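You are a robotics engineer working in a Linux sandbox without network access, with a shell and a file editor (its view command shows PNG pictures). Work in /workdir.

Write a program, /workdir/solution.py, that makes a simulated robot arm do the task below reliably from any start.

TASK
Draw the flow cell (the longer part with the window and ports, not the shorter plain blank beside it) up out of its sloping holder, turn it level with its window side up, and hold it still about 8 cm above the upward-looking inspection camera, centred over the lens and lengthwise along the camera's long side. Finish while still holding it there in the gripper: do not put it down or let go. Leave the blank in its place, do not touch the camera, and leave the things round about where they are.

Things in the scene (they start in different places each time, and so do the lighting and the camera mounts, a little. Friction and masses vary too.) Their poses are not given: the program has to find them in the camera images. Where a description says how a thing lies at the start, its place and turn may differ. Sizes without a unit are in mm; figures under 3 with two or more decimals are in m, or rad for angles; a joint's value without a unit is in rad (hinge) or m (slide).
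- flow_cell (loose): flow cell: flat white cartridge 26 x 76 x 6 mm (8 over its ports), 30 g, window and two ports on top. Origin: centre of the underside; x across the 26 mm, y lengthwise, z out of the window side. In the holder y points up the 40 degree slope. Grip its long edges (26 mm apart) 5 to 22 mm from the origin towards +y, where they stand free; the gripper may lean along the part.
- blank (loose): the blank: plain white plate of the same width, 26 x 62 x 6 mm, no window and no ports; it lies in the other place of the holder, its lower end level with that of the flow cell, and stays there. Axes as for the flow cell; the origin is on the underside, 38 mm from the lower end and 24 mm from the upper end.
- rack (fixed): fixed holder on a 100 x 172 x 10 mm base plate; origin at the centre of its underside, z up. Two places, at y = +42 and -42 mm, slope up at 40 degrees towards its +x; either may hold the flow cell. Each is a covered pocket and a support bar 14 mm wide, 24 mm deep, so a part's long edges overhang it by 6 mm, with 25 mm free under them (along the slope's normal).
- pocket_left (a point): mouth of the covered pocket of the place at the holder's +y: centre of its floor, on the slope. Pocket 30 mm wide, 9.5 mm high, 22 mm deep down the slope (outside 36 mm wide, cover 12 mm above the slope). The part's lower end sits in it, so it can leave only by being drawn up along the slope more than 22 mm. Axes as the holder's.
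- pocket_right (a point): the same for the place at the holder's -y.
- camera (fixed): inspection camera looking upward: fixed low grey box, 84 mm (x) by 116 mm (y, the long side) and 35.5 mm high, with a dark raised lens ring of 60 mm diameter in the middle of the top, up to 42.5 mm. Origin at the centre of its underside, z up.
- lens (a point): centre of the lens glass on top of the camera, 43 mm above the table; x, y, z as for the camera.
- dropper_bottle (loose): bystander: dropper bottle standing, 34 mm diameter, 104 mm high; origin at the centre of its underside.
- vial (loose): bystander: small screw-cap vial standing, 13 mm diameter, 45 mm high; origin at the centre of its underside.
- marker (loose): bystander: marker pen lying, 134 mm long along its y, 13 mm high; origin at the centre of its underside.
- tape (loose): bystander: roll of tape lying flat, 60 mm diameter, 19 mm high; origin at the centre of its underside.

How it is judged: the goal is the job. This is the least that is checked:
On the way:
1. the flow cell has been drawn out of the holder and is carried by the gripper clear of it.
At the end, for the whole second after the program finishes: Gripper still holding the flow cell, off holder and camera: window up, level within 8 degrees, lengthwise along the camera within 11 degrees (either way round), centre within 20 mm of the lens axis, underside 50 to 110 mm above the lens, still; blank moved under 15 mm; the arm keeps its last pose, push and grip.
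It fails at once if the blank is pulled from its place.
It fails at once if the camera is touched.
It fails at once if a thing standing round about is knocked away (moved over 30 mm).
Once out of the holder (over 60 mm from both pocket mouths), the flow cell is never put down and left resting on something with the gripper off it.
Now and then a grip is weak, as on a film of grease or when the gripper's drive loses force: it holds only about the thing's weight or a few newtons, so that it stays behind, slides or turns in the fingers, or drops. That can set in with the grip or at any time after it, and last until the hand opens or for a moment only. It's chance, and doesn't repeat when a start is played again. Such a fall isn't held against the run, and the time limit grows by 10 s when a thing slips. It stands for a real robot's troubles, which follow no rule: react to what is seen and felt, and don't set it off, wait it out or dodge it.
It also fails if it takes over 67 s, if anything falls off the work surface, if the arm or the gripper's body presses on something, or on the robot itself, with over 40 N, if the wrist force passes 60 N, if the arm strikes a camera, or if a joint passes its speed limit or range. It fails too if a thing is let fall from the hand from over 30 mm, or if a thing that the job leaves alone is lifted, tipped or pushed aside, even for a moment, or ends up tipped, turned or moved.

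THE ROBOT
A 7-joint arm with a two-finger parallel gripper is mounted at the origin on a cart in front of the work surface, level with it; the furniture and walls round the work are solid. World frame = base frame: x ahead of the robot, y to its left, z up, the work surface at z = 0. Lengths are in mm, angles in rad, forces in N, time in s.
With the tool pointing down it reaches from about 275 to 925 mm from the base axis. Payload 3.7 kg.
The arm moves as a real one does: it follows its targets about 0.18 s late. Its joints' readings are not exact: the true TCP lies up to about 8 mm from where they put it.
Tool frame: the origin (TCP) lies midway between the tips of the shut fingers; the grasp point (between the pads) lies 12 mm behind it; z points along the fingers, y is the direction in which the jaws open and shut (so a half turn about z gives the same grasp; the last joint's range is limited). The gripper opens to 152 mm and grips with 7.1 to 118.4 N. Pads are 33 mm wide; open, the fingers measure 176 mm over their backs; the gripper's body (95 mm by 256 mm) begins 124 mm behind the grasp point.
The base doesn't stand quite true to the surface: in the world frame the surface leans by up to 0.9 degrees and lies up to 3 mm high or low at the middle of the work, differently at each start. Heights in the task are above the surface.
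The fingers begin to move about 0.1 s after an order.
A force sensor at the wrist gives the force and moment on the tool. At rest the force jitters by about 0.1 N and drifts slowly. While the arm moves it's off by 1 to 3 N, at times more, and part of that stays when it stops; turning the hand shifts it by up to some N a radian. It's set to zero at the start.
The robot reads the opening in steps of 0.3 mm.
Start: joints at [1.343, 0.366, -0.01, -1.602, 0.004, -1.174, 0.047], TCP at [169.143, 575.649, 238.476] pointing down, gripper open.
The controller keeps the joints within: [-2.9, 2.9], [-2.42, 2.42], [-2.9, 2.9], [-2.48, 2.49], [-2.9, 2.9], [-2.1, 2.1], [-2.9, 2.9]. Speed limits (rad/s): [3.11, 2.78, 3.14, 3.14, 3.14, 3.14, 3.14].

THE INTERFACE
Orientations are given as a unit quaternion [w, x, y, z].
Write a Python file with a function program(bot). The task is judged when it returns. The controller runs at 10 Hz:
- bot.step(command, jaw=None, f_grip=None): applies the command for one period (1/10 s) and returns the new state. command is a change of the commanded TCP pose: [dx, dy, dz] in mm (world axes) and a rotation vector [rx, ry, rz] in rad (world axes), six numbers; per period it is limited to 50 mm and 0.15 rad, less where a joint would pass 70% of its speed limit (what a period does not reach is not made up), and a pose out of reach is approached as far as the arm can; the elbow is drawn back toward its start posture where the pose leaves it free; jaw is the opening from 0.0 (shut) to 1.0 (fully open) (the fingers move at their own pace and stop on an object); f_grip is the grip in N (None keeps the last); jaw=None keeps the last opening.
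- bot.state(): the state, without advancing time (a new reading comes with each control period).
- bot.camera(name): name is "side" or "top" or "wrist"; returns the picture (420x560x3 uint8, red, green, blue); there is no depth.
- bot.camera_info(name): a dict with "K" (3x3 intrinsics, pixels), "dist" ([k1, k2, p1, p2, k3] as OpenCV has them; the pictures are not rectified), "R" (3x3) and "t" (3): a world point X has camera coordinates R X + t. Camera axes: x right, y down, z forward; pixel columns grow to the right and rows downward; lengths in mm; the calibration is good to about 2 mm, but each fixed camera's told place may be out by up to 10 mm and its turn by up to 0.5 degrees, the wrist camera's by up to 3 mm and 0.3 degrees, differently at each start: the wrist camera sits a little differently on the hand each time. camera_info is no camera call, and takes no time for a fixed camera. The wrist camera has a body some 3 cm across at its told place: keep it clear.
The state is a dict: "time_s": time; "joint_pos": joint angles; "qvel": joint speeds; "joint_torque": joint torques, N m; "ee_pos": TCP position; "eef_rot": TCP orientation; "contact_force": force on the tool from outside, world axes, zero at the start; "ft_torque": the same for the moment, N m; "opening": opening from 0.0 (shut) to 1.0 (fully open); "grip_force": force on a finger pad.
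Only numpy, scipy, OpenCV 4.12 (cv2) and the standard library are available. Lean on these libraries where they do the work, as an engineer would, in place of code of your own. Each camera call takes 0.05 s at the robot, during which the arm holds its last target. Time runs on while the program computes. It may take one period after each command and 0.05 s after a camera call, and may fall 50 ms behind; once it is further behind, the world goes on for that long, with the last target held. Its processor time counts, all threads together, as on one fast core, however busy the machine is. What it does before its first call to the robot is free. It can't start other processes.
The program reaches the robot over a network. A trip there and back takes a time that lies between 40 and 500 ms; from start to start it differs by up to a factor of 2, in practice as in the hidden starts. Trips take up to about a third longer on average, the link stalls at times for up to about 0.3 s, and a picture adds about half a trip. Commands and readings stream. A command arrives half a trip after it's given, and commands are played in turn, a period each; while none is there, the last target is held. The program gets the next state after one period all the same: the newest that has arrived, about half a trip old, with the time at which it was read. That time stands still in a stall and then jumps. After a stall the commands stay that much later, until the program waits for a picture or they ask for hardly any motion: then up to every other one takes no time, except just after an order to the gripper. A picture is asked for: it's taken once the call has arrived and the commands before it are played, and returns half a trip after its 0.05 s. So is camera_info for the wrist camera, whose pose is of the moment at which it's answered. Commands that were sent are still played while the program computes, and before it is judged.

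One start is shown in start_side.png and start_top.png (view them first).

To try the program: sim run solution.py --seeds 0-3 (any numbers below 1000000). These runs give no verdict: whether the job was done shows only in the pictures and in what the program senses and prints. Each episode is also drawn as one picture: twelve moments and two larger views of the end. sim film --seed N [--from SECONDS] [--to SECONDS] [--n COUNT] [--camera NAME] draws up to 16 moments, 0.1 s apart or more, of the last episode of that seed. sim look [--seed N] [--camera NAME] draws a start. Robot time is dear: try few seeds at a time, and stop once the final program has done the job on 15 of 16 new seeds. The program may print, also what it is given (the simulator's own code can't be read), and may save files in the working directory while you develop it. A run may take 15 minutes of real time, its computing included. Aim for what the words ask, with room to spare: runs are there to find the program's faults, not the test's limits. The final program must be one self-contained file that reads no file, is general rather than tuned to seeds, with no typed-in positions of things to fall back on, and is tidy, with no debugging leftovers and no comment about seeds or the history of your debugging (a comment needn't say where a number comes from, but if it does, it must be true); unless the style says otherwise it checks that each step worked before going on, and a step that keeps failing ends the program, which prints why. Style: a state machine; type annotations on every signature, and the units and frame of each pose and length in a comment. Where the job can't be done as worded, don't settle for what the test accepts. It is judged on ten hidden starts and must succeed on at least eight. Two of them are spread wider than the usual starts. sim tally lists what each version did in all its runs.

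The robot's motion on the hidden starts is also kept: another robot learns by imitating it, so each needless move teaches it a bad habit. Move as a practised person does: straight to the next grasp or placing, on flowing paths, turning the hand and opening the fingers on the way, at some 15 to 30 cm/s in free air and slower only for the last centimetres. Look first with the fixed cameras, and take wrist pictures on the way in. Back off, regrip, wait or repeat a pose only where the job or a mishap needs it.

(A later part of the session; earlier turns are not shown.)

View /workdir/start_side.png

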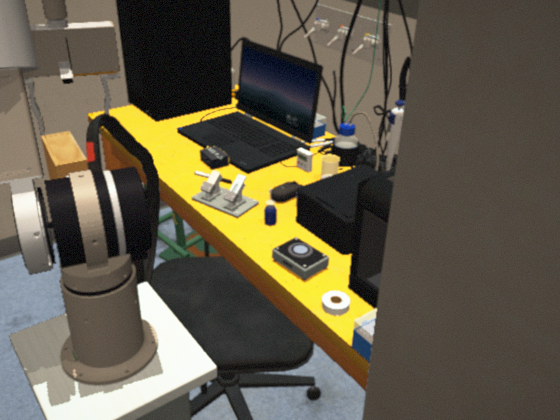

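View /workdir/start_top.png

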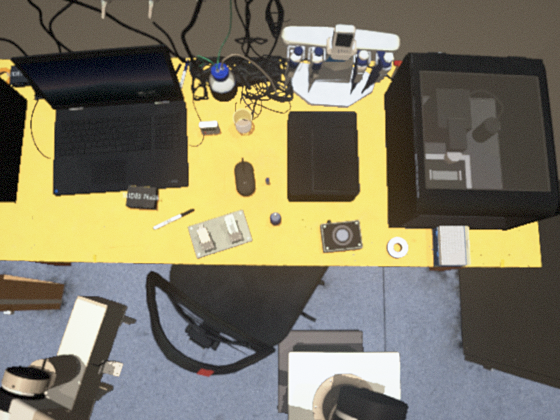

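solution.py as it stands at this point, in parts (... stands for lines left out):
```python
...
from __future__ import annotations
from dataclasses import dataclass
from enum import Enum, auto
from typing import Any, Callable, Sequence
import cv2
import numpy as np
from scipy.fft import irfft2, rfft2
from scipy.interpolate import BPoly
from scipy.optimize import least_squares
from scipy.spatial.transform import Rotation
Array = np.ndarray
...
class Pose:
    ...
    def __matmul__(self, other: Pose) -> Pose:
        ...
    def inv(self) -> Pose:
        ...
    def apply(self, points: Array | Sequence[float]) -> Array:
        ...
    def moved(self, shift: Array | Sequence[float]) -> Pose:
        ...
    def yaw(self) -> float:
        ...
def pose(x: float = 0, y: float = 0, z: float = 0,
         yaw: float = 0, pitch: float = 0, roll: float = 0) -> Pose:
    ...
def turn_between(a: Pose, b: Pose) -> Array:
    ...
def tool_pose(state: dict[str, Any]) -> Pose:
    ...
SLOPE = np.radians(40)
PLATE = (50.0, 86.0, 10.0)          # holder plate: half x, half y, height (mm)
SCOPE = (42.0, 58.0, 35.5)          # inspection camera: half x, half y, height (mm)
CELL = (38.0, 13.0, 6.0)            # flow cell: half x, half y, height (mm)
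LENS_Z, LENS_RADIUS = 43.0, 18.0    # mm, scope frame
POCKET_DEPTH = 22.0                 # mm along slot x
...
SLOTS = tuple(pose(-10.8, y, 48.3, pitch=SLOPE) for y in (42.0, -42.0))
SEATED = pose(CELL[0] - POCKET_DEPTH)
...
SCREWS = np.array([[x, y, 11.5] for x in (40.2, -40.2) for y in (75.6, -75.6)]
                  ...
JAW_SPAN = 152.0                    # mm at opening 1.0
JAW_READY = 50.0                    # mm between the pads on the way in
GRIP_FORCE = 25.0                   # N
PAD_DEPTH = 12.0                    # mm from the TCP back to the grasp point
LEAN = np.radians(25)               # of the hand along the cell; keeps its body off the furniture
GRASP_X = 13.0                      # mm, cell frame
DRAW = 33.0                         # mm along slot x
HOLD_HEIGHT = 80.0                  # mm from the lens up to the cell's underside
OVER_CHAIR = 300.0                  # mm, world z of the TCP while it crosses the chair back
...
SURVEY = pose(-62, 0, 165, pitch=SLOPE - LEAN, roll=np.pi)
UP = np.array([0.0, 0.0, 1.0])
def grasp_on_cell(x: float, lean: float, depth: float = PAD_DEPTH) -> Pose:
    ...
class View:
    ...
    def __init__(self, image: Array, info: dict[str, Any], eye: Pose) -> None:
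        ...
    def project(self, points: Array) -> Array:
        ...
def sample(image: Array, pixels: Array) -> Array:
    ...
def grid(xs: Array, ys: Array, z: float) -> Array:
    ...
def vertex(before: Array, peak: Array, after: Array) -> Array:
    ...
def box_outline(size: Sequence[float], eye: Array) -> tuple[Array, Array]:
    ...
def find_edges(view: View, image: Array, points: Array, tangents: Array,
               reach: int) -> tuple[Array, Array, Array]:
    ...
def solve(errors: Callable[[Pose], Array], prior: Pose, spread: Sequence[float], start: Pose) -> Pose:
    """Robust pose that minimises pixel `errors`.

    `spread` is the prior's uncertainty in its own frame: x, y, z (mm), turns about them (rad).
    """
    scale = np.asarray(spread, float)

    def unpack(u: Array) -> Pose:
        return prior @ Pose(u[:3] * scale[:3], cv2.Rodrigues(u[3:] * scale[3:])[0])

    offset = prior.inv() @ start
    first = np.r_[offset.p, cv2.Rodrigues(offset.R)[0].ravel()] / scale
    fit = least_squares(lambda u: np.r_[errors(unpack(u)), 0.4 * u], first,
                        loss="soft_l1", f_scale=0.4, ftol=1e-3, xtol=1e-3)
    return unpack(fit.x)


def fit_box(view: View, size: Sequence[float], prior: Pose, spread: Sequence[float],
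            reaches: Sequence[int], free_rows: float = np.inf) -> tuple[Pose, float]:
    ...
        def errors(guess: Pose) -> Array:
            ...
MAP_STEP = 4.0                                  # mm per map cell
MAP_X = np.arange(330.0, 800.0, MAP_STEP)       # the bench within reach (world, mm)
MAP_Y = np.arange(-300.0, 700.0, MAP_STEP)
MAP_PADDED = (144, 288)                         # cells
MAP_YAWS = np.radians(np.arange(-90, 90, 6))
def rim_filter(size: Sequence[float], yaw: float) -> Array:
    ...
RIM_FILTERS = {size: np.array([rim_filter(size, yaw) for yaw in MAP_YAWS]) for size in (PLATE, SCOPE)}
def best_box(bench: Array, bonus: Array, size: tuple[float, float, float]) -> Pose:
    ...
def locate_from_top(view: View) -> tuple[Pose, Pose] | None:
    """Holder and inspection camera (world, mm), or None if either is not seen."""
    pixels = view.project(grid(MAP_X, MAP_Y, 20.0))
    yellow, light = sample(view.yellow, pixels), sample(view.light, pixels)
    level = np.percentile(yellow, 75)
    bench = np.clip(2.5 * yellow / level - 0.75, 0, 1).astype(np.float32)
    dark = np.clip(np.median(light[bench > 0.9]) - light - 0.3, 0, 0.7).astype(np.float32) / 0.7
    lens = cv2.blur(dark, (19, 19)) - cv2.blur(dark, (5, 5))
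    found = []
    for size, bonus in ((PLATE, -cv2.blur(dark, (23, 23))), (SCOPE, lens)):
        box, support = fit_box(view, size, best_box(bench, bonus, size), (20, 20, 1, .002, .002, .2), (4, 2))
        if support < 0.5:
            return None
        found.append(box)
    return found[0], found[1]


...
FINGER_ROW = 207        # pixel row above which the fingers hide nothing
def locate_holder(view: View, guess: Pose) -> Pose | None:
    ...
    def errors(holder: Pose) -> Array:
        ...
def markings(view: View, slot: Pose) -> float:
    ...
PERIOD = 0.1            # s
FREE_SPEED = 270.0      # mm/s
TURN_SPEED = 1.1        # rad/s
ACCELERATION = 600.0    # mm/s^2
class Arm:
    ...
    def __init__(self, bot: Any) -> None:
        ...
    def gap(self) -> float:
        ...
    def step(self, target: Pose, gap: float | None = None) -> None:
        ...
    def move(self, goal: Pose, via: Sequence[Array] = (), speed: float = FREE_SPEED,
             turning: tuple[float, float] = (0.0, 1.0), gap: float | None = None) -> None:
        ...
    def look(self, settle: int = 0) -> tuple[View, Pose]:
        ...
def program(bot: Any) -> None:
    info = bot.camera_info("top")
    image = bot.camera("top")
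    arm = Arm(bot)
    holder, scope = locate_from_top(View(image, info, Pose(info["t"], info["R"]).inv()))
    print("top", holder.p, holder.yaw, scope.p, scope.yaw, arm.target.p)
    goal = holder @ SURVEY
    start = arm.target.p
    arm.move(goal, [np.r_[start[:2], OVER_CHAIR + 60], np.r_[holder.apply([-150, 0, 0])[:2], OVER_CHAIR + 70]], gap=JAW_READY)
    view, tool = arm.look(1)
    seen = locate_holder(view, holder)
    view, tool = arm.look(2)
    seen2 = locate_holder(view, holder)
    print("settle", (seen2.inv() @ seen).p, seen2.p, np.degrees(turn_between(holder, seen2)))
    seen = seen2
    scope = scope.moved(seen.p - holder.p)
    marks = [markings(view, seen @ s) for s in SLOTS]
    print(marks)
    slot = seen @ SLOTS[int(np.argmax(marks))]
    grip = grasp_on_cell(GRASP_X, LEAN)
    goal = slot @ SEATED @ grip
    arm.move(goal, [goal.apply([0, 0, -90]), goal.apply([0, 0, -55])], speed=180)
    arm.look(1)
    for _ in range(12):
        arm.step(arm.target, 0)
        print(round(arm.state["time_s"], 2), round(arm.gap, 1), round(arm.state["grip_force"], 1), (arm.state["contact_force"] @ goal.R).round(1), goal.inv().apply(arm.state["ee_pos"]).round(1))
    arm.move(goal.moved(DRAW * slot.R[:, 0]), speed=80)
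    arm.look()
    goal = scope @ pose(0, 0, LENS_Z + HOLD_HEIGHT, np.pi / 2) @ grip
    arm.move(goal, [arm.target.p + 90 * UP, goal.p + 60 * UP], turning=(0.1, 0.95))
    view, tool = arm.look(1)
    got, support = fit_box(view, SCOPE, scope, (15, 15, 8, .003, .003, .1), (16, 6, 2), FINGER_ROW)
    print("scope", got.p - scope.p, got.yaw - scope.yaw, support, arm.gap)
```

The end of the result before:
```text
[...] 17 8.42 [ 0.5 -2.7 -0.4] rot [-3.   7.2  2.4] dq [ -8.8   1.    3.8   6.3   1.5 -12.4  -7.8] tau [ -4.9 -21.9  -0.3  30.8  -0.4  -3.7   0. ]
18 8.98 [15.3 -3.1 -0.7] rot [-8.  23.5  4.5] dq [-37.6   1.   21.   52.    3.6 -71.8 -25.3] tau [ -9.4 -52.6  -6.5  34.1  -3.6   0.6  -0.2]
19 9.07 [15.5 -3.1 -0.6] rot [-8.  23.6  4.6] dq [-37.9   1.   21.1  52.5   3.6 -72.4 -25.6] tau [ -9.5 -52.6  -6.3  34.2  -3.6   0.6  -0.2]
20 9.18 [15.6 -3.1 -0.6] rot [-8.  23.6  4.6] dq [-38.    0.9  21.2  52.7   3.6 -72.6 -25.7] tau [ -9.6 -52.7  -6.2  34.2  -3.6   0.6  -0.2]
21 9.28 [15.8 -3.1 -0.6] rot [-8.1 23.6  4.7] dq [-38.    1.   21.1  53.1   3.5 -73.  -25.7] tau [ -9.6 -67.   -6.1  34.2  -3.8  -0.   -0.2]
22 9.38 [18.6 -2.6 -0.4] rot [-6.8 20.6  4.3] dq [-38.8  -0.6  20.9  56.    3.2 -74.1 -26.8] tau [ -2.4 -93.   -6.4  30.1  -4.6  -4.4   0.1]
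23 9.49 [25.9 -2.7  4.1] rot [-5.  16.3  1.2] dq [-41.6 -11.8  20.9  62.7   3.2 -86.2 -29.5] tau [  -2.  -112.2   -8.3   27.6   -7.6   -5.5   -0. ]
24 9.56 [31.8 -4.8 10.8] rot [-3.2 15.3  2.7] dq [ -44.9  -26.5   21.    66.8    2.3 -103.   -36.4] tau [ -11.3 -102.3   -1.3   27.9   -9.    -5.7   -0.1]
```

```bash
cd /workdir; cat > kin.py <<'E'
from solution import *
import pickle,glob
def fk(q,m):
    T=pose(z=m[0])
    T=T@pose(yaw=q[0])@pose(x=m[4],y=m[7],pitch=-q[1])@pose(z=m[1],yaw=q[2])@pose(x=m[5],pitch=q[3])@pose(x=m[6],z=m[2],yaw=q[4])@pose(y=m[8],pitch=q[5])@pose(x=m[9],z=m[3],yaw=q[6]+np.pi)
    return T
M=None
if __name__=='__main__':
    np.set_printoptions(precision=1,suppress=True,linewidth=220)
    S=[s[3] for f in glob.glob('data/r_*') for s in pickle.load(open(f,'rb'))['steps']][::4]
    r=least_squares(lambda m:np.concatenate([fk(s['joint_pos'],m).p-s['ee_pos'] for s in S]),[350,400,400,400,0,0,0,0,0,0])
    print(r.x,abs(r.fun).max(),[1e3*turn_between(fk(s['joint_pos'],r.x),tool_pose(s)) for s in S[::20]])
    r=pickle.load(open('data/r_2179820848.pkl','rb'));P=r['steps']
    for a,b in zip(P,P[1:]):
        s=b[3];print('%.2f'%s['time_s'],b[0][:3],'v',s['qvel']*100,'tau',s['joint_torque'])
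E
python3 kin.py
```

```text
[301.8 580.8 465.2 429.2 -10.8 -45.5  14.4  66.8 -96.3 -21.1] 5.712758346769817 [array([-0.,  0., -0.]), array([0., 0., 0.]), array([ 0., -0., -0.]), array([-0.,  0., -0.])]
0.90 [ 0.8 -1.   9.6] v [ 0.  -0.  -0.  -0.1 -0.  -0.  -0. ] tau [  0.1 -50.8  -2.5  21.   -1.1  -0.1   0. ]
1.00 [ 2.8 -3.5 14.1] v [ 0.   0.  -0.  -0.  -0.   0.1 -0. ] tau [  0.1 -50.8  -2.5  21.   -1.1  -0.1  -0. ]
1.09 [ 6.2 -7.7 16. ] v [0.  0.1 0.  0.  0.  0.1 0. ] tau [ -0.3 -56.5  -2.4  23.8  -1.2  -0.9   0. ]
1.19 [  9.8 -11.9  14.7] v [ 0.   0.1 -0.   0.4  0.1 -7.7  0.1] tau [ -1.8 -85.2  -2.3  37.1  -1.4  -3.4   0.3]
1.30 [ 11.3 -13.4  10.8] v [ -0.   -6.4  -0.   10.6   0.1 -16.7   5.6] tau [  -5.1 -112.8   -5.7   37.9   -2.    -3.     0.8]
1.38 [ 12.  -14.    7.7] v [  0.  -13.4  -0.1  12.3   0.2 -19.8  10.4] tau [  -8.1 -111.4  -14.5   35.7   -2.7   -3.     0.8]
1.49 [ 12.6 -14.2   5.2] v [ -0.1 -21.9 -10.5   7.    0.  -19.1  22.6] tau [ -14.  -104.6  -18.9   33.    -5.2   -2.9    0.9]
1.60 [ 12.9 -14.3   3.2] v [  0.  -26.1 -17.7   0.   -5.  -12.8  33.5] tau [-19.6 -92.7 -16.4  28.8  -5.3  -2.4   0.9]
1.70 [ 13.3 -14.3   1.4] v [ -1.  -26.2 -19.4  -0.2  -4.7  -3.8  40.2] tau [-19.5 -85.1 -16.    5.3  -5.6  -2.2   0.9]
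1.80 [ 13.6 -14.2  -0.3] v [ -1.6 -24.9 -20.9 -13.9  -6.6  -0.1  44. ] tau [-17.8 -79.8 -15.6   5.1  -5.5  -1.6   0.9]
1.90 [ 13.8 -14.   -1.9] v [ -2.1 -23.  -21.2 -18.7  -8.1  -0.   46.3] tau [-18.  -77.7 -15.1   6.9  -5.6   2.5   0.9]
2.01 [ 14.1 -13.7  -3.5] v [ -3.  -20.8 -20.9 -21.   -9.6  12.7  47.4] tau [-18.2 -75.  -14.7   7.3  -5.7   2.9   0.9]
2.11 [ 14.3 -13.3  -5.2] v [ -3.9 -18.7 -20.4 -22.5 -10.5  15.9  47.8] tau [-18.5 -72.4 -14.5   7.3  -5.8   3.    0.9]
2.17 [ 14.6 -12.8  -6.9] v [ -4.7 -17.3 -20.  -23.3 -11.1  17.8  47.9] tau [-18.7 -70.6 -14.4   7.4  -5.8   3.1   0.9]
2.29 [ 14.8 -12.2  -8.7] v [ -6.2 -14.4 -19.3 -24.2 -11.7  21.3  47.3] tau [-19.1 -67.4 -14.1   7.4  -5.9   3.2   0.9]
2.40 [ 14.9 -11.4 -10.7] v [ -7.9 -11.3 -18.5 -24.8 -12.   24.6  46.3] tau [-19.4 -64.6 -14.    7.4  -5.9   3.3   0.9]
2.49 [ 14.9 -10.4 -12.9] v [ -9.3  -8.5 -18.  -25.3 -11.8  27.6  45. ] tau [-19.7 -62.1 -13.8   7.4  -6.    3.4   0.9]
2.60 [ 14.8  -9.1 -15.2] v [-11.2  -4.5 -17.3 -25.4 -11.3  31.2  42.8] tau [-20.1 -59.1 -13.7   7.4  -6.    3.5   0.9]
2.70 [ 14.5  -7.5 -17.5] v [-13.   -0.4 -16.7 -25.5 -10.1  34.8  39.8] tau [-20.4 -56.4 -13.6   7.3  -6.    3.6   0.9]
2.80 [ 13.9  -5.5 -19.8] v [-15.   -0.  -15.9 -25.3  -8.5  38.7  36.2] tau [-20.6 -19.5 -13.7   7.6  -6.    3.7   0.9]
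2.88 [ 12.3  -3.1 -20.5] v [-16.6   2.5 -15.3 -24.6  -7.1  42.   32.3] tau [-21.1  26.  -13.1   7.2  -5.9   3.9   0.8]
2.96 [  8.1  -0.9 -15.4] v [-18.1  10.4 -14.1 -24.3  -4.8  45.6  28.2] tau [-21.3  29.6 -12.6   6.9  -5.8   4.    0.8]
3.10 [  4.9  -0.  -10.2] v [-21.   22.  -10.9 -22.8  -0.1  51.4  18.3] tau [-21.6  23.1 -12.1   7.1  -5.7   4.1   0.8]
3.20 [ 3.   0.2 -6.7] v [-23.   27.9  -7.4 -20.6   0.   53.8  10.2] tau [-21.4  19.5 -11.5   7.2  -3.5   4.1   0.8]
3.31 [ 1.9  0.2 -4.4] v [-22.9  30.7  -2.5 -16.8  -0.1  50.    2.6] tau [-18.4   4.2 -11.    7.7   1.2   3.8   0.8]
3.39 [ 1.2  0.2 -2.9] v [-20.2  27.8   0.1 -12.7   5.6  41.8  -0. ] tau [-16.1  -8.9  -9.6   7.8   2.7   3.6   0.7]
3.48 [0. 0. 0.] v [-16.7  21.9   0.   -9.2   4.3  31.9  -0. ] tau [-15.7 -14.8  -2.4   7.6   2.5   3.5  -0. ]
4.12 [0. 0. 0.] v [-0.3  0.4  0.4 -0.3 -0.   0.6  0. ] tau [-17.   -5.2   5.4   5.6   2.5   3.3  -0.8]
4.25 [0. 0. 0.] v [-0.   0.4  0.1 -0.2  0.   0.2 -0. ] tau [-17.2  -5.4   5.5   5.6   2.6   3.4  -0.8]
4.87 [ 3.1 -2.2 -0.8] v [-0.2  0.   0.1 -0.1 -0.  -0.   0.7] tau [-17.1 -21.2   5.4   5.5  -2.8   3.3   0.8]
4.99 [ 7.4 -5.1 -2.3] v [ 0.   0.1  0.  -0.   0.  -0.1  0.4] tau [-17.2 -25.1   5.5   5.5  -4.2   3.3   0.8]
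5.08 [11.6 -7.7 -5. ] v [-0.  -0.   0.1 -0.1 -0.   0.   0.3] tau [-17.1 -28.    5.5   5.5  -5.2   3.4   0.8]
5.20 [12.8 -7.7 -8.6] v [-3.5  0.   1.3 -0.1 -0.   1.1  0. ] tau [-22.6 -28.    6.    5.6  -6.3   3.4   0.1]
5.29 [ 11.   -5.5 -12.1] v [-11.4   0.    3.1  -0.1  -0.    3.5 -11.8] tau [-27.2 -14.8   5.8   6.5  -5.8   3.5  -0.8]
5.40 [  8.6  -2.9 -14.7] v [-23.5   3.4   4.8  -0.1  -0.    8.4 -22.9] tau [-30.3  11.7   6.    9.2  -1.8   3.6  -0.9]
5.50 [  6.5  -0.9 -16. ] v [-31.3  10.5   5.9   0.    7.4  14.1 -28.7] tau [-27.   11.6   7.   11.7   3.3   3.6  -0.9]
5.61 [  4.8   0.2 -15.2] v [-34.6  16.4   7.6   0.    9.1  21.5 -29.7] tau [-22.2   7.6   7.3   9.4   2.9   3.9  -0.9]
5.70 [  2.9   0.4 -10.3] v [-32.   20.7   8.3   0.    8.7  27.5 -25.5] tau [-17.9   6.6   7.3   2.7   3.    4.   -0.8]
5.78 [ 1.8  0.3 -6.7] v [-27.7  24.1   8.7  -4.    9.3  31.3 -20.6] tau [-15.7   5.5   7.1   2.9   3.    3.8  -0.8]
5.88 [ 1.2  0.2 -4.3] v [-19.9  25.    7.7  -5.    6.   30.6 -13. ] tau [-14.1  -8.6   5.9   3.9   3.    3.9  -0.8]
6.00 [ 0.7  0.1 -2.7] v [-13.7  23.9   6.5  -4.5   5.6  29.3  -7.8] tau [-14.6 -11.4   5.4   3.4   3.2   3.7  -0.8]
6.10 [0. 0. 0.] v [-8.7 20.2  5.2 -3.8  5.1 23.1 -4.6] tau [-14.7 -21.1   4.6   3.4   3.    3.6  -0.8]
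6.67 [0. 0. 0.] v [-0.1  0.2 -0.  -0.   0.1  0.4  0. ] tau [-17.3 -14.8   4.2   2.4   3.1   3.5  -0.8]
6.82 [0. 0. 0.] v [-0.1  0.3  0.  -0.1  0.1  0.2  0. ] tau [-17.4 -14.8   4.2   2.3   3.    3.5  -0.8]
6.91 [0. 0. 0.] v [-0.2  0.2  0.1 -0.1  0.2  0.1 -0.1] tau [-17.4 -15.1   4.1   2.4   3.    3.5  -0.8]
7.00 [0. 0. 0.] v [-0.1  0.1 -0.  -0.1  0.2  0.1 -0.1] tau [-17.3 -15.1   4.1   2.4   3.1   3.5  -0.8]
7.09 [0. 0. 0.] v [-0.   0.1 -0.   0.1  0.3  0.1 -0.2] tau [-17.3 -15.1   4.1   2.4   3.1   3.5  -0.8]
7.21 [0. 0. 0.] v [-0. -0.  0.  0.  0.  0.  0.] tau [-17.3 -14.5   3.9   2.4   3.1   3.5  -0.8]
7.31 [0. 0. 0.] v [ 0.  -0.  -0.  -0.1  0.  -0.  -0.1] tau [-17.2 -14.2   3.8   2.5   3.2   3.6  -0.8]
7.39 [0. 0. 0.] v [-0.1  0.   0.  -0.1  0.   0.1  0. ] tau [-17.1 -13.9   3.7   2.5   3.3   3.5  -0.9]
7.51 [0. 0. 0.] v [-0.   0.  -0.1  0.  -0.   0.1  0. ] tau [-16.9 -13.4   3.4   2.6   3.4   3.5  -1. ]
7.60 [0. 0. 0.] v [ 0.  -0.  -0.1 -0.   0.  -0.   0. ] tau [-16.6 -13.    3.1   2.6   3.6   3.5  -1. ]
7.72 [0. 0. 0.] v [-0.   0.   0.   0.1  0.  -0.  -0.1] tau [-16.3 -12.5   2.7   2.7   3.8   3.5  -0.8]
7.77 [0. 0. 0.] v [-0.  0. -0.  0.  0.  0.  0.] tau [-16.1 -12.3   2.5   2.8   3.9   3.5  -0.8]
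7.92 [2.5 0.4 2.2] v [-0.   0.  -0.  -0.   0.   0.1 -0. ] tau [-15.6 -11.5   1.8   3.    4.1   3.5  -0.8]
7.99 [5.8 0.9 4.9] v [-0.   0.  -0.  -0.   0.1 -0.   0.1] tau [-15.3 -11.1   1.5   3.    3.3   3.5  -0.8]
8.11 [6.  1.  5.1] v [ 0.   0.  -0.   0.1 -0.  -0.   0.1] tau [-14.8 -10.4   0.9   3.1   3.4   3.5  -0.8]
8.19 [5.3 0.9 4.5] v [-0.  0. -0. -0.  0. -0. -0.] tau [-19.6 -12.1   1.7   7.    3.3   2.7  -1. ]
8.31 [3.4 0.6 2.9] v [-3.6 -0.1  2.   0.7 -0.1 -3.3 -2.4] tau [-25.2 -22.5   4.2  28.7   3.   -1.   -0.9]
8.42 [1.9 0.3 1.6] v [ -8.   -0.1   3.5  10.2   0.9 -15.4  -3.6] tau [-22.3 -36.8   3.8  33.2   2.6  -0.2  -0.8]
8.98 [-0.  -0.2  4.2] v [-0.5 -0.   0.2  0.9 -0.  -0.9 -0.7] tau [-26.7 -67.4  -2.3  36.5  -0.5   4.1  -1. ]
9.07 [-0.4 -1.6  9.6] v [-0.1  0.   0.1  0.3 -0.  -0.5 -0.2] tau [-26.8 -67.5  -2.1  36.5  -0.5   4.1  -1. ]
9.18 [-1.6 -6.2 13.9] v [ 0.  -0.   0.1  0.   0.  -0.1 -0. ] tau [-26.9 -67.5  -2.   36.6  -0.6   4.1  -1. ]
9.28 [ -2.8 -11.1  12.6] v [-0.1  0.1 -0.   1.2 -0.  -1.5 -0. ] tau [-27.  -81.8  -1.9  36.5  -0.7   3.5  -1. ]
9.38 [ -3.1 -12.2   8.6] v [-2.2 -4.7 -0.1  5.3 -0.2  0.4 -0.9] tau [ -19.7 -107.8   -2.2   32.5   -1.5   -0.8   -0.7]
9.49 [ -2.9 -11.5   5.7] v [ -3.4 -17.6   0.    6.2  -0.1 -22.2  -4.7] tau [ -19.4 -127.    -4.2   30.    -4.6   -2.    -0.8]
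9.56 [ -2.8 -10.9   4.1] v [ -7.8 -25.9  -0.    6.2  -5.5 -28.5 -18.4] tau [ -28.7 -117.2    2.8   30.3   -5.9   -2.1   -0.9]
9.62 [ -2.7 -10.6   3. ] v [-15.4 -29.9   4.9   5.8  -6.8 -34.  -33.7] tau [-29.8 -97.8  10.3  29.5  -5.3  -2.1  -0.9]
9.78 [ -2.6 -10.3   2.2] v [-32.6 -20.4  23.2   7.1  -8.4 -45.3 -77. ] tau [-25.2 -71.3  10.9  31.4  -5.5  -2.1  -1. ]
9.87 [ -2.6 -10.2   1.5] v [-33.7 -14.3  24.8   8.4  -9.7 -45.7 -86.1] tau [-21.1 -72.3   9.6  31.6  -5.6  -2.1  -1. ]
9.98 [ -2.5 -10.    1. ] v [-28.2  -7.6  21.5   8.2 -10.6 -40.1 -82.7] tau [-17.5 -75.3   8.4  31.5  -5.6  -2.2  -1. ]
10.06 [-2.5 -9.9  0.5] v [-25.7  -4.8  20.2   8.3 -12.4 -39.7 -84.9] tau [-18.5 -78.2   8.7  31.7  -5.7  -2.3  -1. ]
10.14 [-2.5 -9.9  0.1] v [-23.1  -2.8  18.9   8.1 -14.2 -38.5 -86.1] tau [-17.9 -79.5   8.6  31.7  -5.8  -2.4  -1. ]
10.25 [-2.5 -9.8 -0.4] v [-19.3  -0.6  16.7   7.1 -16.9 -35.9 -85.1] tau [-17.1 -80.3   8.3  31.3  -5.8  -2.5  -1. ]
10.38 [-2.5 -9.8 -0.8] v [-14.3  -0.   14.    4.8 -19.9 -31.4 -82.2] tau [-16.5 -70.1   8.   31.1  -6.   -2.6  -1. ]
10.47 [-2.5 -9.8 -1.3] v [-11.2  -0.   12.3   2.9 -21.8 -28.4 -80. ] tau [-16.2 -55.9   7.8  30.7  -6.1  -2.7  -1. ]
10.59 [-2.5 -9.8 -1.8] v [ -7.6   0.1  10.4   0.1 -23.9 -24.1 -77.1] tau [-16.1 -34.    7.7  30.3  -6.1  -2.8  -1. ]
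10.66 [-2.5 -9.9 -2.4] v [ -5.8   0.    9.2   0.1 -25.1 -21.8 -75.5] tau [-16.  -20.5   7.6  26.6  -6.3  -2.8  -1. ]
10.78 [ -2.5 -10.   -3.2] v [ -2.8   1.2   7.5  -0.  -27.3 -17.  -72.7] tau [-15.9  -2.8   7.4  12.5  -6.4  -2.9  -1. ]
10.86 [ -2.6 -10.1  -4.3] v [ -0.9   2.9   6.3  -3.1 -28.9 -12.6 -70.7] tau [-15.7  -7.9   7.2   0.8  -6.3  -3.3  -1. ]
10.98 [-2.5 -9.8 -5.7] v [  0.    3.4   4.4 -11.7 -30.2  -8.6 -67.7] tau [ -7.  -10.7   6.5   2.9  -6.6  -3.2  -1. ]
11.06 [-1.8 -7.2 -6.1] v [  0.    3.2   3.1 -13.6 -30.1  -5.2 -63.4] tau [  3.2 -11.3   6.3   3.1  -6.6  -3.2  -0.9]
11.18 [-1.2 -4.9 -6.3] v [  1.6   3.2   0.9 -17.8 -32.9   0.  -60.6] tau [21.6 -9.8  6.3  1.6 -6.6 -3.2 -0.9]
11.27 [-0.7 -2.8 -6.2] v [  5.    3.7  -0.  -21.1 -34.    0.1 -57.9] tau [20.2 -8.7  5.3  1.1 -6.7 -1.  -0.9]
11.38 [-0.2 -0.9 -4.5] v [  7.2   4.8  -0.  -23.7 -32.4  10.6 -48.4] tau [19.  -7.3 -3.9  2.2 -6.7  1.8 -0.9]
11.48 [-0.  -0.2 -2.9] v [  7.9   6.1  -1.3 -21.2 -25.9  15.3 -34.4] tau [ 17.6  -7.1 -16.6   2.7  -6.5   1.5  -0.8]
11.57 [0. 0. 0.] v [  8.6   7.9  -7.9 -19.1 -21.7  18.4 -22.1] tau [ 19.   -0.6 -17.8   1.7  -6.4   1.4  -0.8]
```

```bash
cd /workdir; python3 - <<'E'
s=open('solution.py').read()
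s=s.replace('''    fit = least_squares(lambda u: np.r_[errors(unpack(u)), 0.4 * u], first,
                        loss="soft_l1", f_scale=0.4, ftol=1e-3, xtol=1e-3)
''','''
    def residuals(u: Array) -> Array:
        e = errors(unpack(u)) / 0.5
        return np.r_[e / (1 + e * e) ** 0.25, u]

    fit = least_squares(residuals, first, ftol=1e-3, xtol=1e-3)
''').replace("(20, 20, 1, .002, .002, .2)","(20, 20, .1, .001, .001, .2)")
open('solution.py','w').write(s)
a=s.index("    arm.move(goal, [goal.apply([0, 0, -90])")
s=s[:a]+'''    import pickle
    out=[]
    for k,name in [(1,'none'),(1,'sh10'),(1,'sh18'),(1,'n4'),(1,'n8'),(1,'scoop'),(0,'none'),(0,'sh10'),(0,'n4'),(0,'scoop')]:
        slot=seen@SLOTS[k];goal=slot@SEATED@grip
        if out:
            arm.move(seen@SURVEY,[arm.target.apply([0,0,-70])])
            for _ in range(4):arm.step(arm.target)
        L=[];st=arm.step
        def rec(t,gap=None): st(t,gap);L.append((slot.inv().apply(t.p),slot.inv().apply(arm.state['ee_pos']),turn_between(goal,tool_pose(arm.state))@slot.R,arm.state))
        arm.step=rec
        if name=='scoop':
            arm.move(goal,[goal.apply([0,0,-70]),goal.p+slot.R@[-20,0,10],goal.p+slot.R@[-14,0,-12]],speed=180)
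        else: arm.move(goal, [goal.apply([0, 0, -80]), goal.apply([0, 0, -55])], speed=180)
        for _ in range(7):arm.step(goal)
        n0=len(L)
        q1=arm.state['joint_pos'][0];ax=np.array([-np.sin(q1),np.cos(q1),0]);sh=np.array([0,0,302.])
        for d in [2,6,11,16,21,26,30,33]+[33]*6:
            t=goal.moved(d*slot.R[:,0])
            if name[:2]=='sh':
                R=Rotation.from_rotvec(-ax*int(name[2:])*1e-3).as_matrix();t=Pose(sh+R@(t.p-sh),R@t.R)
            if name in('n4','n8'): t=t.moved(int(name[1])*slot.R[:,2])
            arm.step(t)
        arm.step=st;out.append((k,name,n0,L))
        pickle.dump(out,open('data/draw.pkl','wb'))
'''
open('dev.py','w').write(s)
E
sim run dev.py --seeds 2; cat > lg3.py <<'E'
import pickle,numpy as np
np.set_printoptions(precision=1,suppress=True,linewidth=220)
for k,name,n0,L in pickle.load(open('data/draw.pkl','rb')):
    print(k,name);g=L[n0-1][0];L=L[n0-6:]
    print(np.array([np.r_[x[1]-g,1e3*x[2][1],x[3]['joint_torque'][1]] for x in L]).T)
E
python3 lg3.py
```

```text
seed 2: ran (52.95 s, 0.07 s of it while the program computed)
  peaks (forces smoothed over 0.04 s; joint_speed as a share of its limit): {'wrist_N': 2.47, 'joint_speed': 0.17}
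  printed:
    top [ 5.00968241e+02  3.63100938e+02 -7.97705730e-03] 0.1668798424074331 [ 4.92461587e+02  1.12066337e+02 -1.07143678e-02] 0.2660801469311946 [168.94401511 575.23083343 237.76470833]
    settle [ 0.37238574 -0.09728852 -4.93413443] [493.41383052 362.10712573   5.43819103] [ 0.3744809  -0.18314197  0.06063474]
    [0.004494181834161282, 0.34894561767578125]
seed 2 drawn, picture: /workdir/pics/film_8_2.png
1 run
1 none
[[  6.1   3.9   2.7   1.2   1.    1.1   1.    0.9   0.7   0.6   0.7   1.    3.4   8.6  13.5  19.   24.2  29.2  31.1  32.6]
 [ -0.5   0.1   0.4   0.5   0.6   0.7   0.7   0.7   0.7   0.6   0.5  -1.1  -2.   -1.2  -0.8  -0.6  -0.3   0.2   0.4   0.7]
 [ 11.6   6.8   4.2   1.5   1.    0.7   0.7   0.6   0.5   0.4   0.4  -0.   -0.1  -0.7  -1.3  -1.8  -1.4  -0.6  -0.3   0.3]
 [ -1.   -1.5  -1.6  -1.5  -1.6  -2.1  -1.9  -1.8  -1.5  -1.3  -1.4  -0.9   3.3   2.7   2.9   3.9   3.1   1.    0.   -0.4]
 [-19.8 -19.2 -20.4 -20.9 -17.6 -14.7 -14.7 -14.9 -15.1 -15.8 -18.2 -28.  -43.5 -58.8 -76.5 -98.3 -92.2 -87.1 -86.4 -87.8]]
1 sh10
[[  9.9   6.    3.1   1.6   1.1   1.    0.7   0.4  -0.1  -0.3  -0.4  -0.2   3.   11.4  18.3  25.7  31.5  35.   37.8  38.4]
 [  0.1   0.1   0.3   0.5   0.9   1.1   1.2   1.3   1.3   1.3   1.3   0.6   0.6   0.6  -0.2  -1.5  -0.3   0.6   1.2   1.3]
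 [ 17.7  11.    5.1   2.3   1.1   0.9   0.7   0.6   0.5   0.4   0.4   0.4   1.2   2.    2.7   3.2   3.5   3.6   3.7   3.7]
 [ -2.8  -1.6  -1.4  -1.5  -1.7  -1.7  -1.3  -0.9  -0.2   0.2   0.3   0.2   0.1  -4.5  -7.8  -9.9 -10.   -9.8  -9.7  -9.4]
 [-24.2 -24.6 -22.8 -22.7 -17.1 -15.  -14.4 -14.8 -15.  -20.3 -64.6 -98.  -95.9 -87.9 -85.5 -85.9 -87.2 -87.8 -87.7 -88.2]]
1 sh18
[[  11.2    5.3    3.     1.5    1.1    0.9    0.7    0.2   -0.3   -0.5   -0.     2.5    5.3    5.3   24.2   30.2   35.6   38.5   41.5   42.5]
 [   0.5    0.2    0.4    0.6    0.9    1.2    1.3    1.4    1.5    1.4   -0.2   -0.     1.     1.     1.1    0.3    1.4    1.9    2.4    2.4]
 [  19.3    9.3    4.8    2.     1.2    0.9    0.8    0.6    0.5    0.4    0.3    1.8    3.1    3.1    5.9    6.2    6.3    6.4    6.5    6.6]
 [  -3.8   -1.6   -1.6   -1.5   -1.6   -1.6   -1.3   -0.5    0.1    0.5    0.    -3.2   -5.3   -5.3  -15.5  -16.3  -16.1  -15.9  -15.9  -15.6]
 [ -23.2  -24.3  -22.9  -21.9  -17.7  -14.8  -14.4  -14.8  -14.9  -17.  -100.2  -95.8  -89.2  -89.2  -84.9  -86.4  -87.4  -87.6  -87.2  -87.7]]
1 n4
[[ 10.4   6.3   3.    1.9   1.1   0.9   0.6   0.3  -0.3  -0.5   0.2  -0.1  -1.1   4.9  13.   20.5  24.5  28.9  32.4  33.2]
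 [  0.4   0.2   0.4   0.5   0.9   1.2   1.4   1.5   1.5   1.2  -0.7  -2.3  -3.4  -1.   -0.4  -0.9  -0.5  -0.    0.1  -0. ]
 [ 17.6  10.9   4.8   2.6   1.3   0.9   0.7   0.6   0.5   0.4   0.2   0.5   1.7   2.7   3.6   4.2   4.3   4.4   4.3   4.3]
 [ -3.6  -2.   -1.6  -1.6  -1.6  -1.6  -1.1  -0.7   0.1   0.5  -0.2   1.1   7.7   5.1   0.7  -1.6  -2.   -1.9  -2.   -1.6]
 [-24.2 -24.5 -22.9 -23.1 -18.1 -15.  -14.4 -14.6 -14.9 -15.9 -48.7 -75.3 -98.6 -92.7 -86.6 -85.5 -86.4 -87.5 -87.6 -88.2]]
1 n8
[[ 11.4   6.2   3.6   2.2   1.4   1.    0.6   0.3  -0.2  -0.5  -0.1   0.4  -1.2   1.2   7.6  16.8  21.2  26.9  31.   32.8]
 [  0.5   0.2   0.3   0.6   0.9   1.1   1.3   1.4   1.5   1.5  -0.1  -1.5  -3.8  -3.7  -1.2  -0.   -0.2   0.3   0.4   0.2]
 [ 19.2  10.9   6.2   3.    1.5   1.    0.8   0.6   0.5   0.4   0.2   0.3   3.5   6.3   7.7   8.6   8.7   8.6   8.4   8.3]
 [ -4.   -1.9  -1.3  -1.9  -1.9  -1.6  -1.2  -0.7   0.    0.5   0.1  -0.7   5.8   7.4   3.2  -1.2  -1.9  -1.9  -1.8  -1.8]
 [-23.3 -25.7 -24.3 -19.2 -18.4 -16.1 -14.7 -14.6 -14.8 -15.  -47.6 -98.5 -93.4 -86.7 -84.5 -85.2 -86.1 -87.3 -87.2 -87.4]]
1 scoop
[[ -8.8 -11.7  -6.5  -2.9  -0.9  -0.9  -0.9  -0.9  -0.7  -0.2   0.3   0.6   1.1   2.6   7.1  12.2  16.7  23.1  27.6  31.4]
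 [ -1.5  -3.6  -2.1  -0.4   0.8   0.9   0.9   0.9   1.5   0.7  -0.6  -1.3  -1.4  -0.7   1.2   1.2   0.2   0.3   0.4   0.2]
 [  6.6   2.4   0.   -0.8  -0.9  -0.6  -0.6  -0.6  -0.4  -0.4  -0.5  -0.5  -0.4  -0.3   0.1   0.6   0.7   0.7   0.5   0.4]
 [  3.1   7.9   3.   -1.1  -1.8  -0.4  -0.4  -0.4   0.7   0.4  -0.1  -0.3  -0.1   0.2   0.1  -1.5  -2.6  -2.5  -2.1  -2. ]
 [-32.8 -37.6 -38.1 -44.6 -51.5 -55.9 -55.9 -55.9 -64.6 -67.5 -69.9 -72.  -77.2 -86.  -93.9 -88.7 -87.2 -87.7 -88.3 -88.1]]
0 none
[[   7.     4.5    3.2    2.2    1.7    1.5    1.2    0.7    0.4    0.4    0.9    3.1    6.4   11.9   15.8   19.9   24.8   28.8   31.8   33.1]
 [  -0.7    0.1    0.6    1.1    1.6    1.9    1.9    2.     2.     1.4    0.2    1.6    1.5   -0.7   -2.4   -2.3   -1.4   -0.8   -0.3   -0. ]
 [  16.9    8.8    4.2    1.9    1.     0.8    0.7    0.5    0.4    0.2    0.    -0.1   -0.2   -0.8   -1.3   -1.8   -2.1   -1.5   -0.7   -0.1]
 [   0.3   -1.    -2.1   -2.3   -2.4   -2.2   -1.8   -1.1   -0.5   -0.5   -0.9   -2.7   -2.7   -2.2   -1.8   -0.1    1.8    1.    -0.5   -1.1]
 [ -30.5  -27.1  -25.6  -25.1  -20.4  -18.7  -18.6  -19.   -19.1  -19.6  -21.3  -30.5  -39.8  -54.7  -66.7  -84.7 -102.   -95.   -91.4  -91.9]]
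0 sh10
[[   9.5    6.1    4.3    2.9    2.1    1.6    1.3    1.1    0.5    0.3    0.8    1.1    3.8    8.7   16.2   23.6   28.8   32.4   36.8   38.3]
 [  -1.5   -0.5    0.1    0.7    1.2    1.7    1.9    2.     2.     1.7    0.4   -0.4    1.4    2.2    1.1   -0.2    0.5    1.1    1.5    1.6]
 [  24.    14.     7.9    3.7    1.8    1.     0.8    0.7    0.5    0.3    0.1    0.    -0.1    1.1    2.3    3.1    3.6    3.8    4.     4. ]
 [   0.6   -0.    -1.2   -2.1   -2.3   -2.2   -2.    -1.7   -0.7   -0.4   -0.8   -1.    -3.5   -5.2   -8.1  -10.    -9.8   -9.4   -9.1   -9. ]
 [ -30.   -29.9  -26.5  -26.   -24.8  -20.1  -18.6  -18.6  -19.   -19.2  -37.   -80.2 -104.1  -97.8  -91.4  -90.1  -91.3  -92.1  -92.3  -92.5]]
0 n4
[[  10.7    7.3    4.9    3.5    2.8    2.5    2.3    1.9    1.6    1.5    1.9    2.6    1.8    0.1    6.7   14.8   21.4   27.3   30.8   32.9]
 [  -0.1    0.3    0.9    1.6    2.2    2.6    2.7    2.8    2.8    1.9    1.    -0.5   -1.4   -3.8   -2.1   -1.7   -0.7   -0.     0.    -0. ]
 [  22.6   14.1    6.9    2.8    1.3    0.8    0.7    0.5    0.4    0.1   -0.1   -0.3    0.1    1.9    2.9    3.6    4.2    4.4    4.3    4.2]
 [  -1.4   -1.2   -2.2   -3.1   -3.3   -3.3   -3.1   -2.5   -2.    -1.8   -2.1   -2.7   -0.5    7.9    4.2    0.1   -1.4   -1.7   -1.7   -1.7]
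 [ -29.2  -31.6  -27.2  -26.4  -23.5  -20.   -18.6  -18.7  -19.   -19.2  -22.6  -63.8  -79.8 -103.9  -95.9  -90.6  -90.3  -91.8  -92.2  -92.6]]
0 scoop
[[  -7.5   -4.3   -1.     1.     0.2   -0.1   -0.2   -0.3   -0.4   -0.4    0.9    2.8    5.5    9.3   16.3   22.1   27.3   29.6   32.7   33.4]
 [  -1.2   -0.3    0.8    1.8    1.2    1.     1.     1.1    1.2    1.2    0.4    1.2    1.7    0.6   -1.6   -1.9   -0.7   -0.4   -0.1   -0. ]
 [   3.8   -0.2   -1.    -1.4   -0.8   -0.6   -0.5   -0.4   -0.3   -0.2   -0.2    0.     0.1   -0.2   -0.3   -0.1    0.2    0.2    0.2    0.3]
 [   0.9   -0.7   -3.7   -5.3   -2.3   -1.2   -0.4    0.1    0.4    0.7    0.4    0.3    0.2   -0.    -1.9   -2.6   -2.4   -2.2   -2.    -1.5]
 [ -41.3  -34.3  -42.9  -49.8  -55.1  -58.2  -61.   -63.4  -65.1  -67.6  -74.1  -83.5  -95.5 -100.6  -93.9  -91.9  -92.4  -92.8  -92.9  -93.3]]
```

```bash
cd /workdir; cat > f.py <<'E'
from solution import *
import pickle,glob
def load(f):
    r=pickle.load(open(f,'rb'));c,s=r['infos']['wrist'];mount=tool_pose(s).inv()@Pose(c['t'],c['R']).inv();return r,c,mount
if __name__=='__main__':
  rows=[];rows2=[]
  for f in ['data/r_2179820958.pkl','data/r_2179816971.pkl','data/r_2179820848.pkl']:
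    r,c,m=load(f);v=View(r['shots'][2][1],c,m);Z=6
    im=cv2.resize(r['shots'][2][1][200:270,245:350,::-1],None,fx=Z,fy=Z,interpolation=cv2.INTER_CUBIC)
    P=[[x,s*25,0] for s in(1,-1) for x in(-12,-6,0,6,12)]+[[13.9,s*y,0] for s in(1,-1) for y in(28,31,34)]+[[13.9-z*.12,s*(36-z*.05),z] for s in(1,-1) for z in(0,-6,-12,-18,-24)]
    for u in v.project(np.array(P,float)):cv2.circle(im,tuple(np.rint((u-[245,200]+.5)*Z-.5).astype(int)),2,(0,0,255),-1)
    rows.append(im)
    for k in(4,5):
        v=View(r['shots'][k][1],c,m);C=grasp_on_cell(GRASP_X,LEAN).inv()
        rows2.append(sample(r['shots'][k][1],v.project(C.apply(grid(np.arange(50,-40,-1/8),np.arange(19.6875,-19.6875,-1/8),6))))[...,::-1])
  b=np.hstack(rows2)
  for x in range(40,-40,-10):cv2.putText(b,str(x),(0,(50-x)*8),0,.5,(0,0,255));b[(50-x)*8,::8]=(0,0,255)
  cv2.imwrite('m.png',np.vstack([np.hstack(rows),b]))
E
python3 f.py
```

View /workdir/m.png

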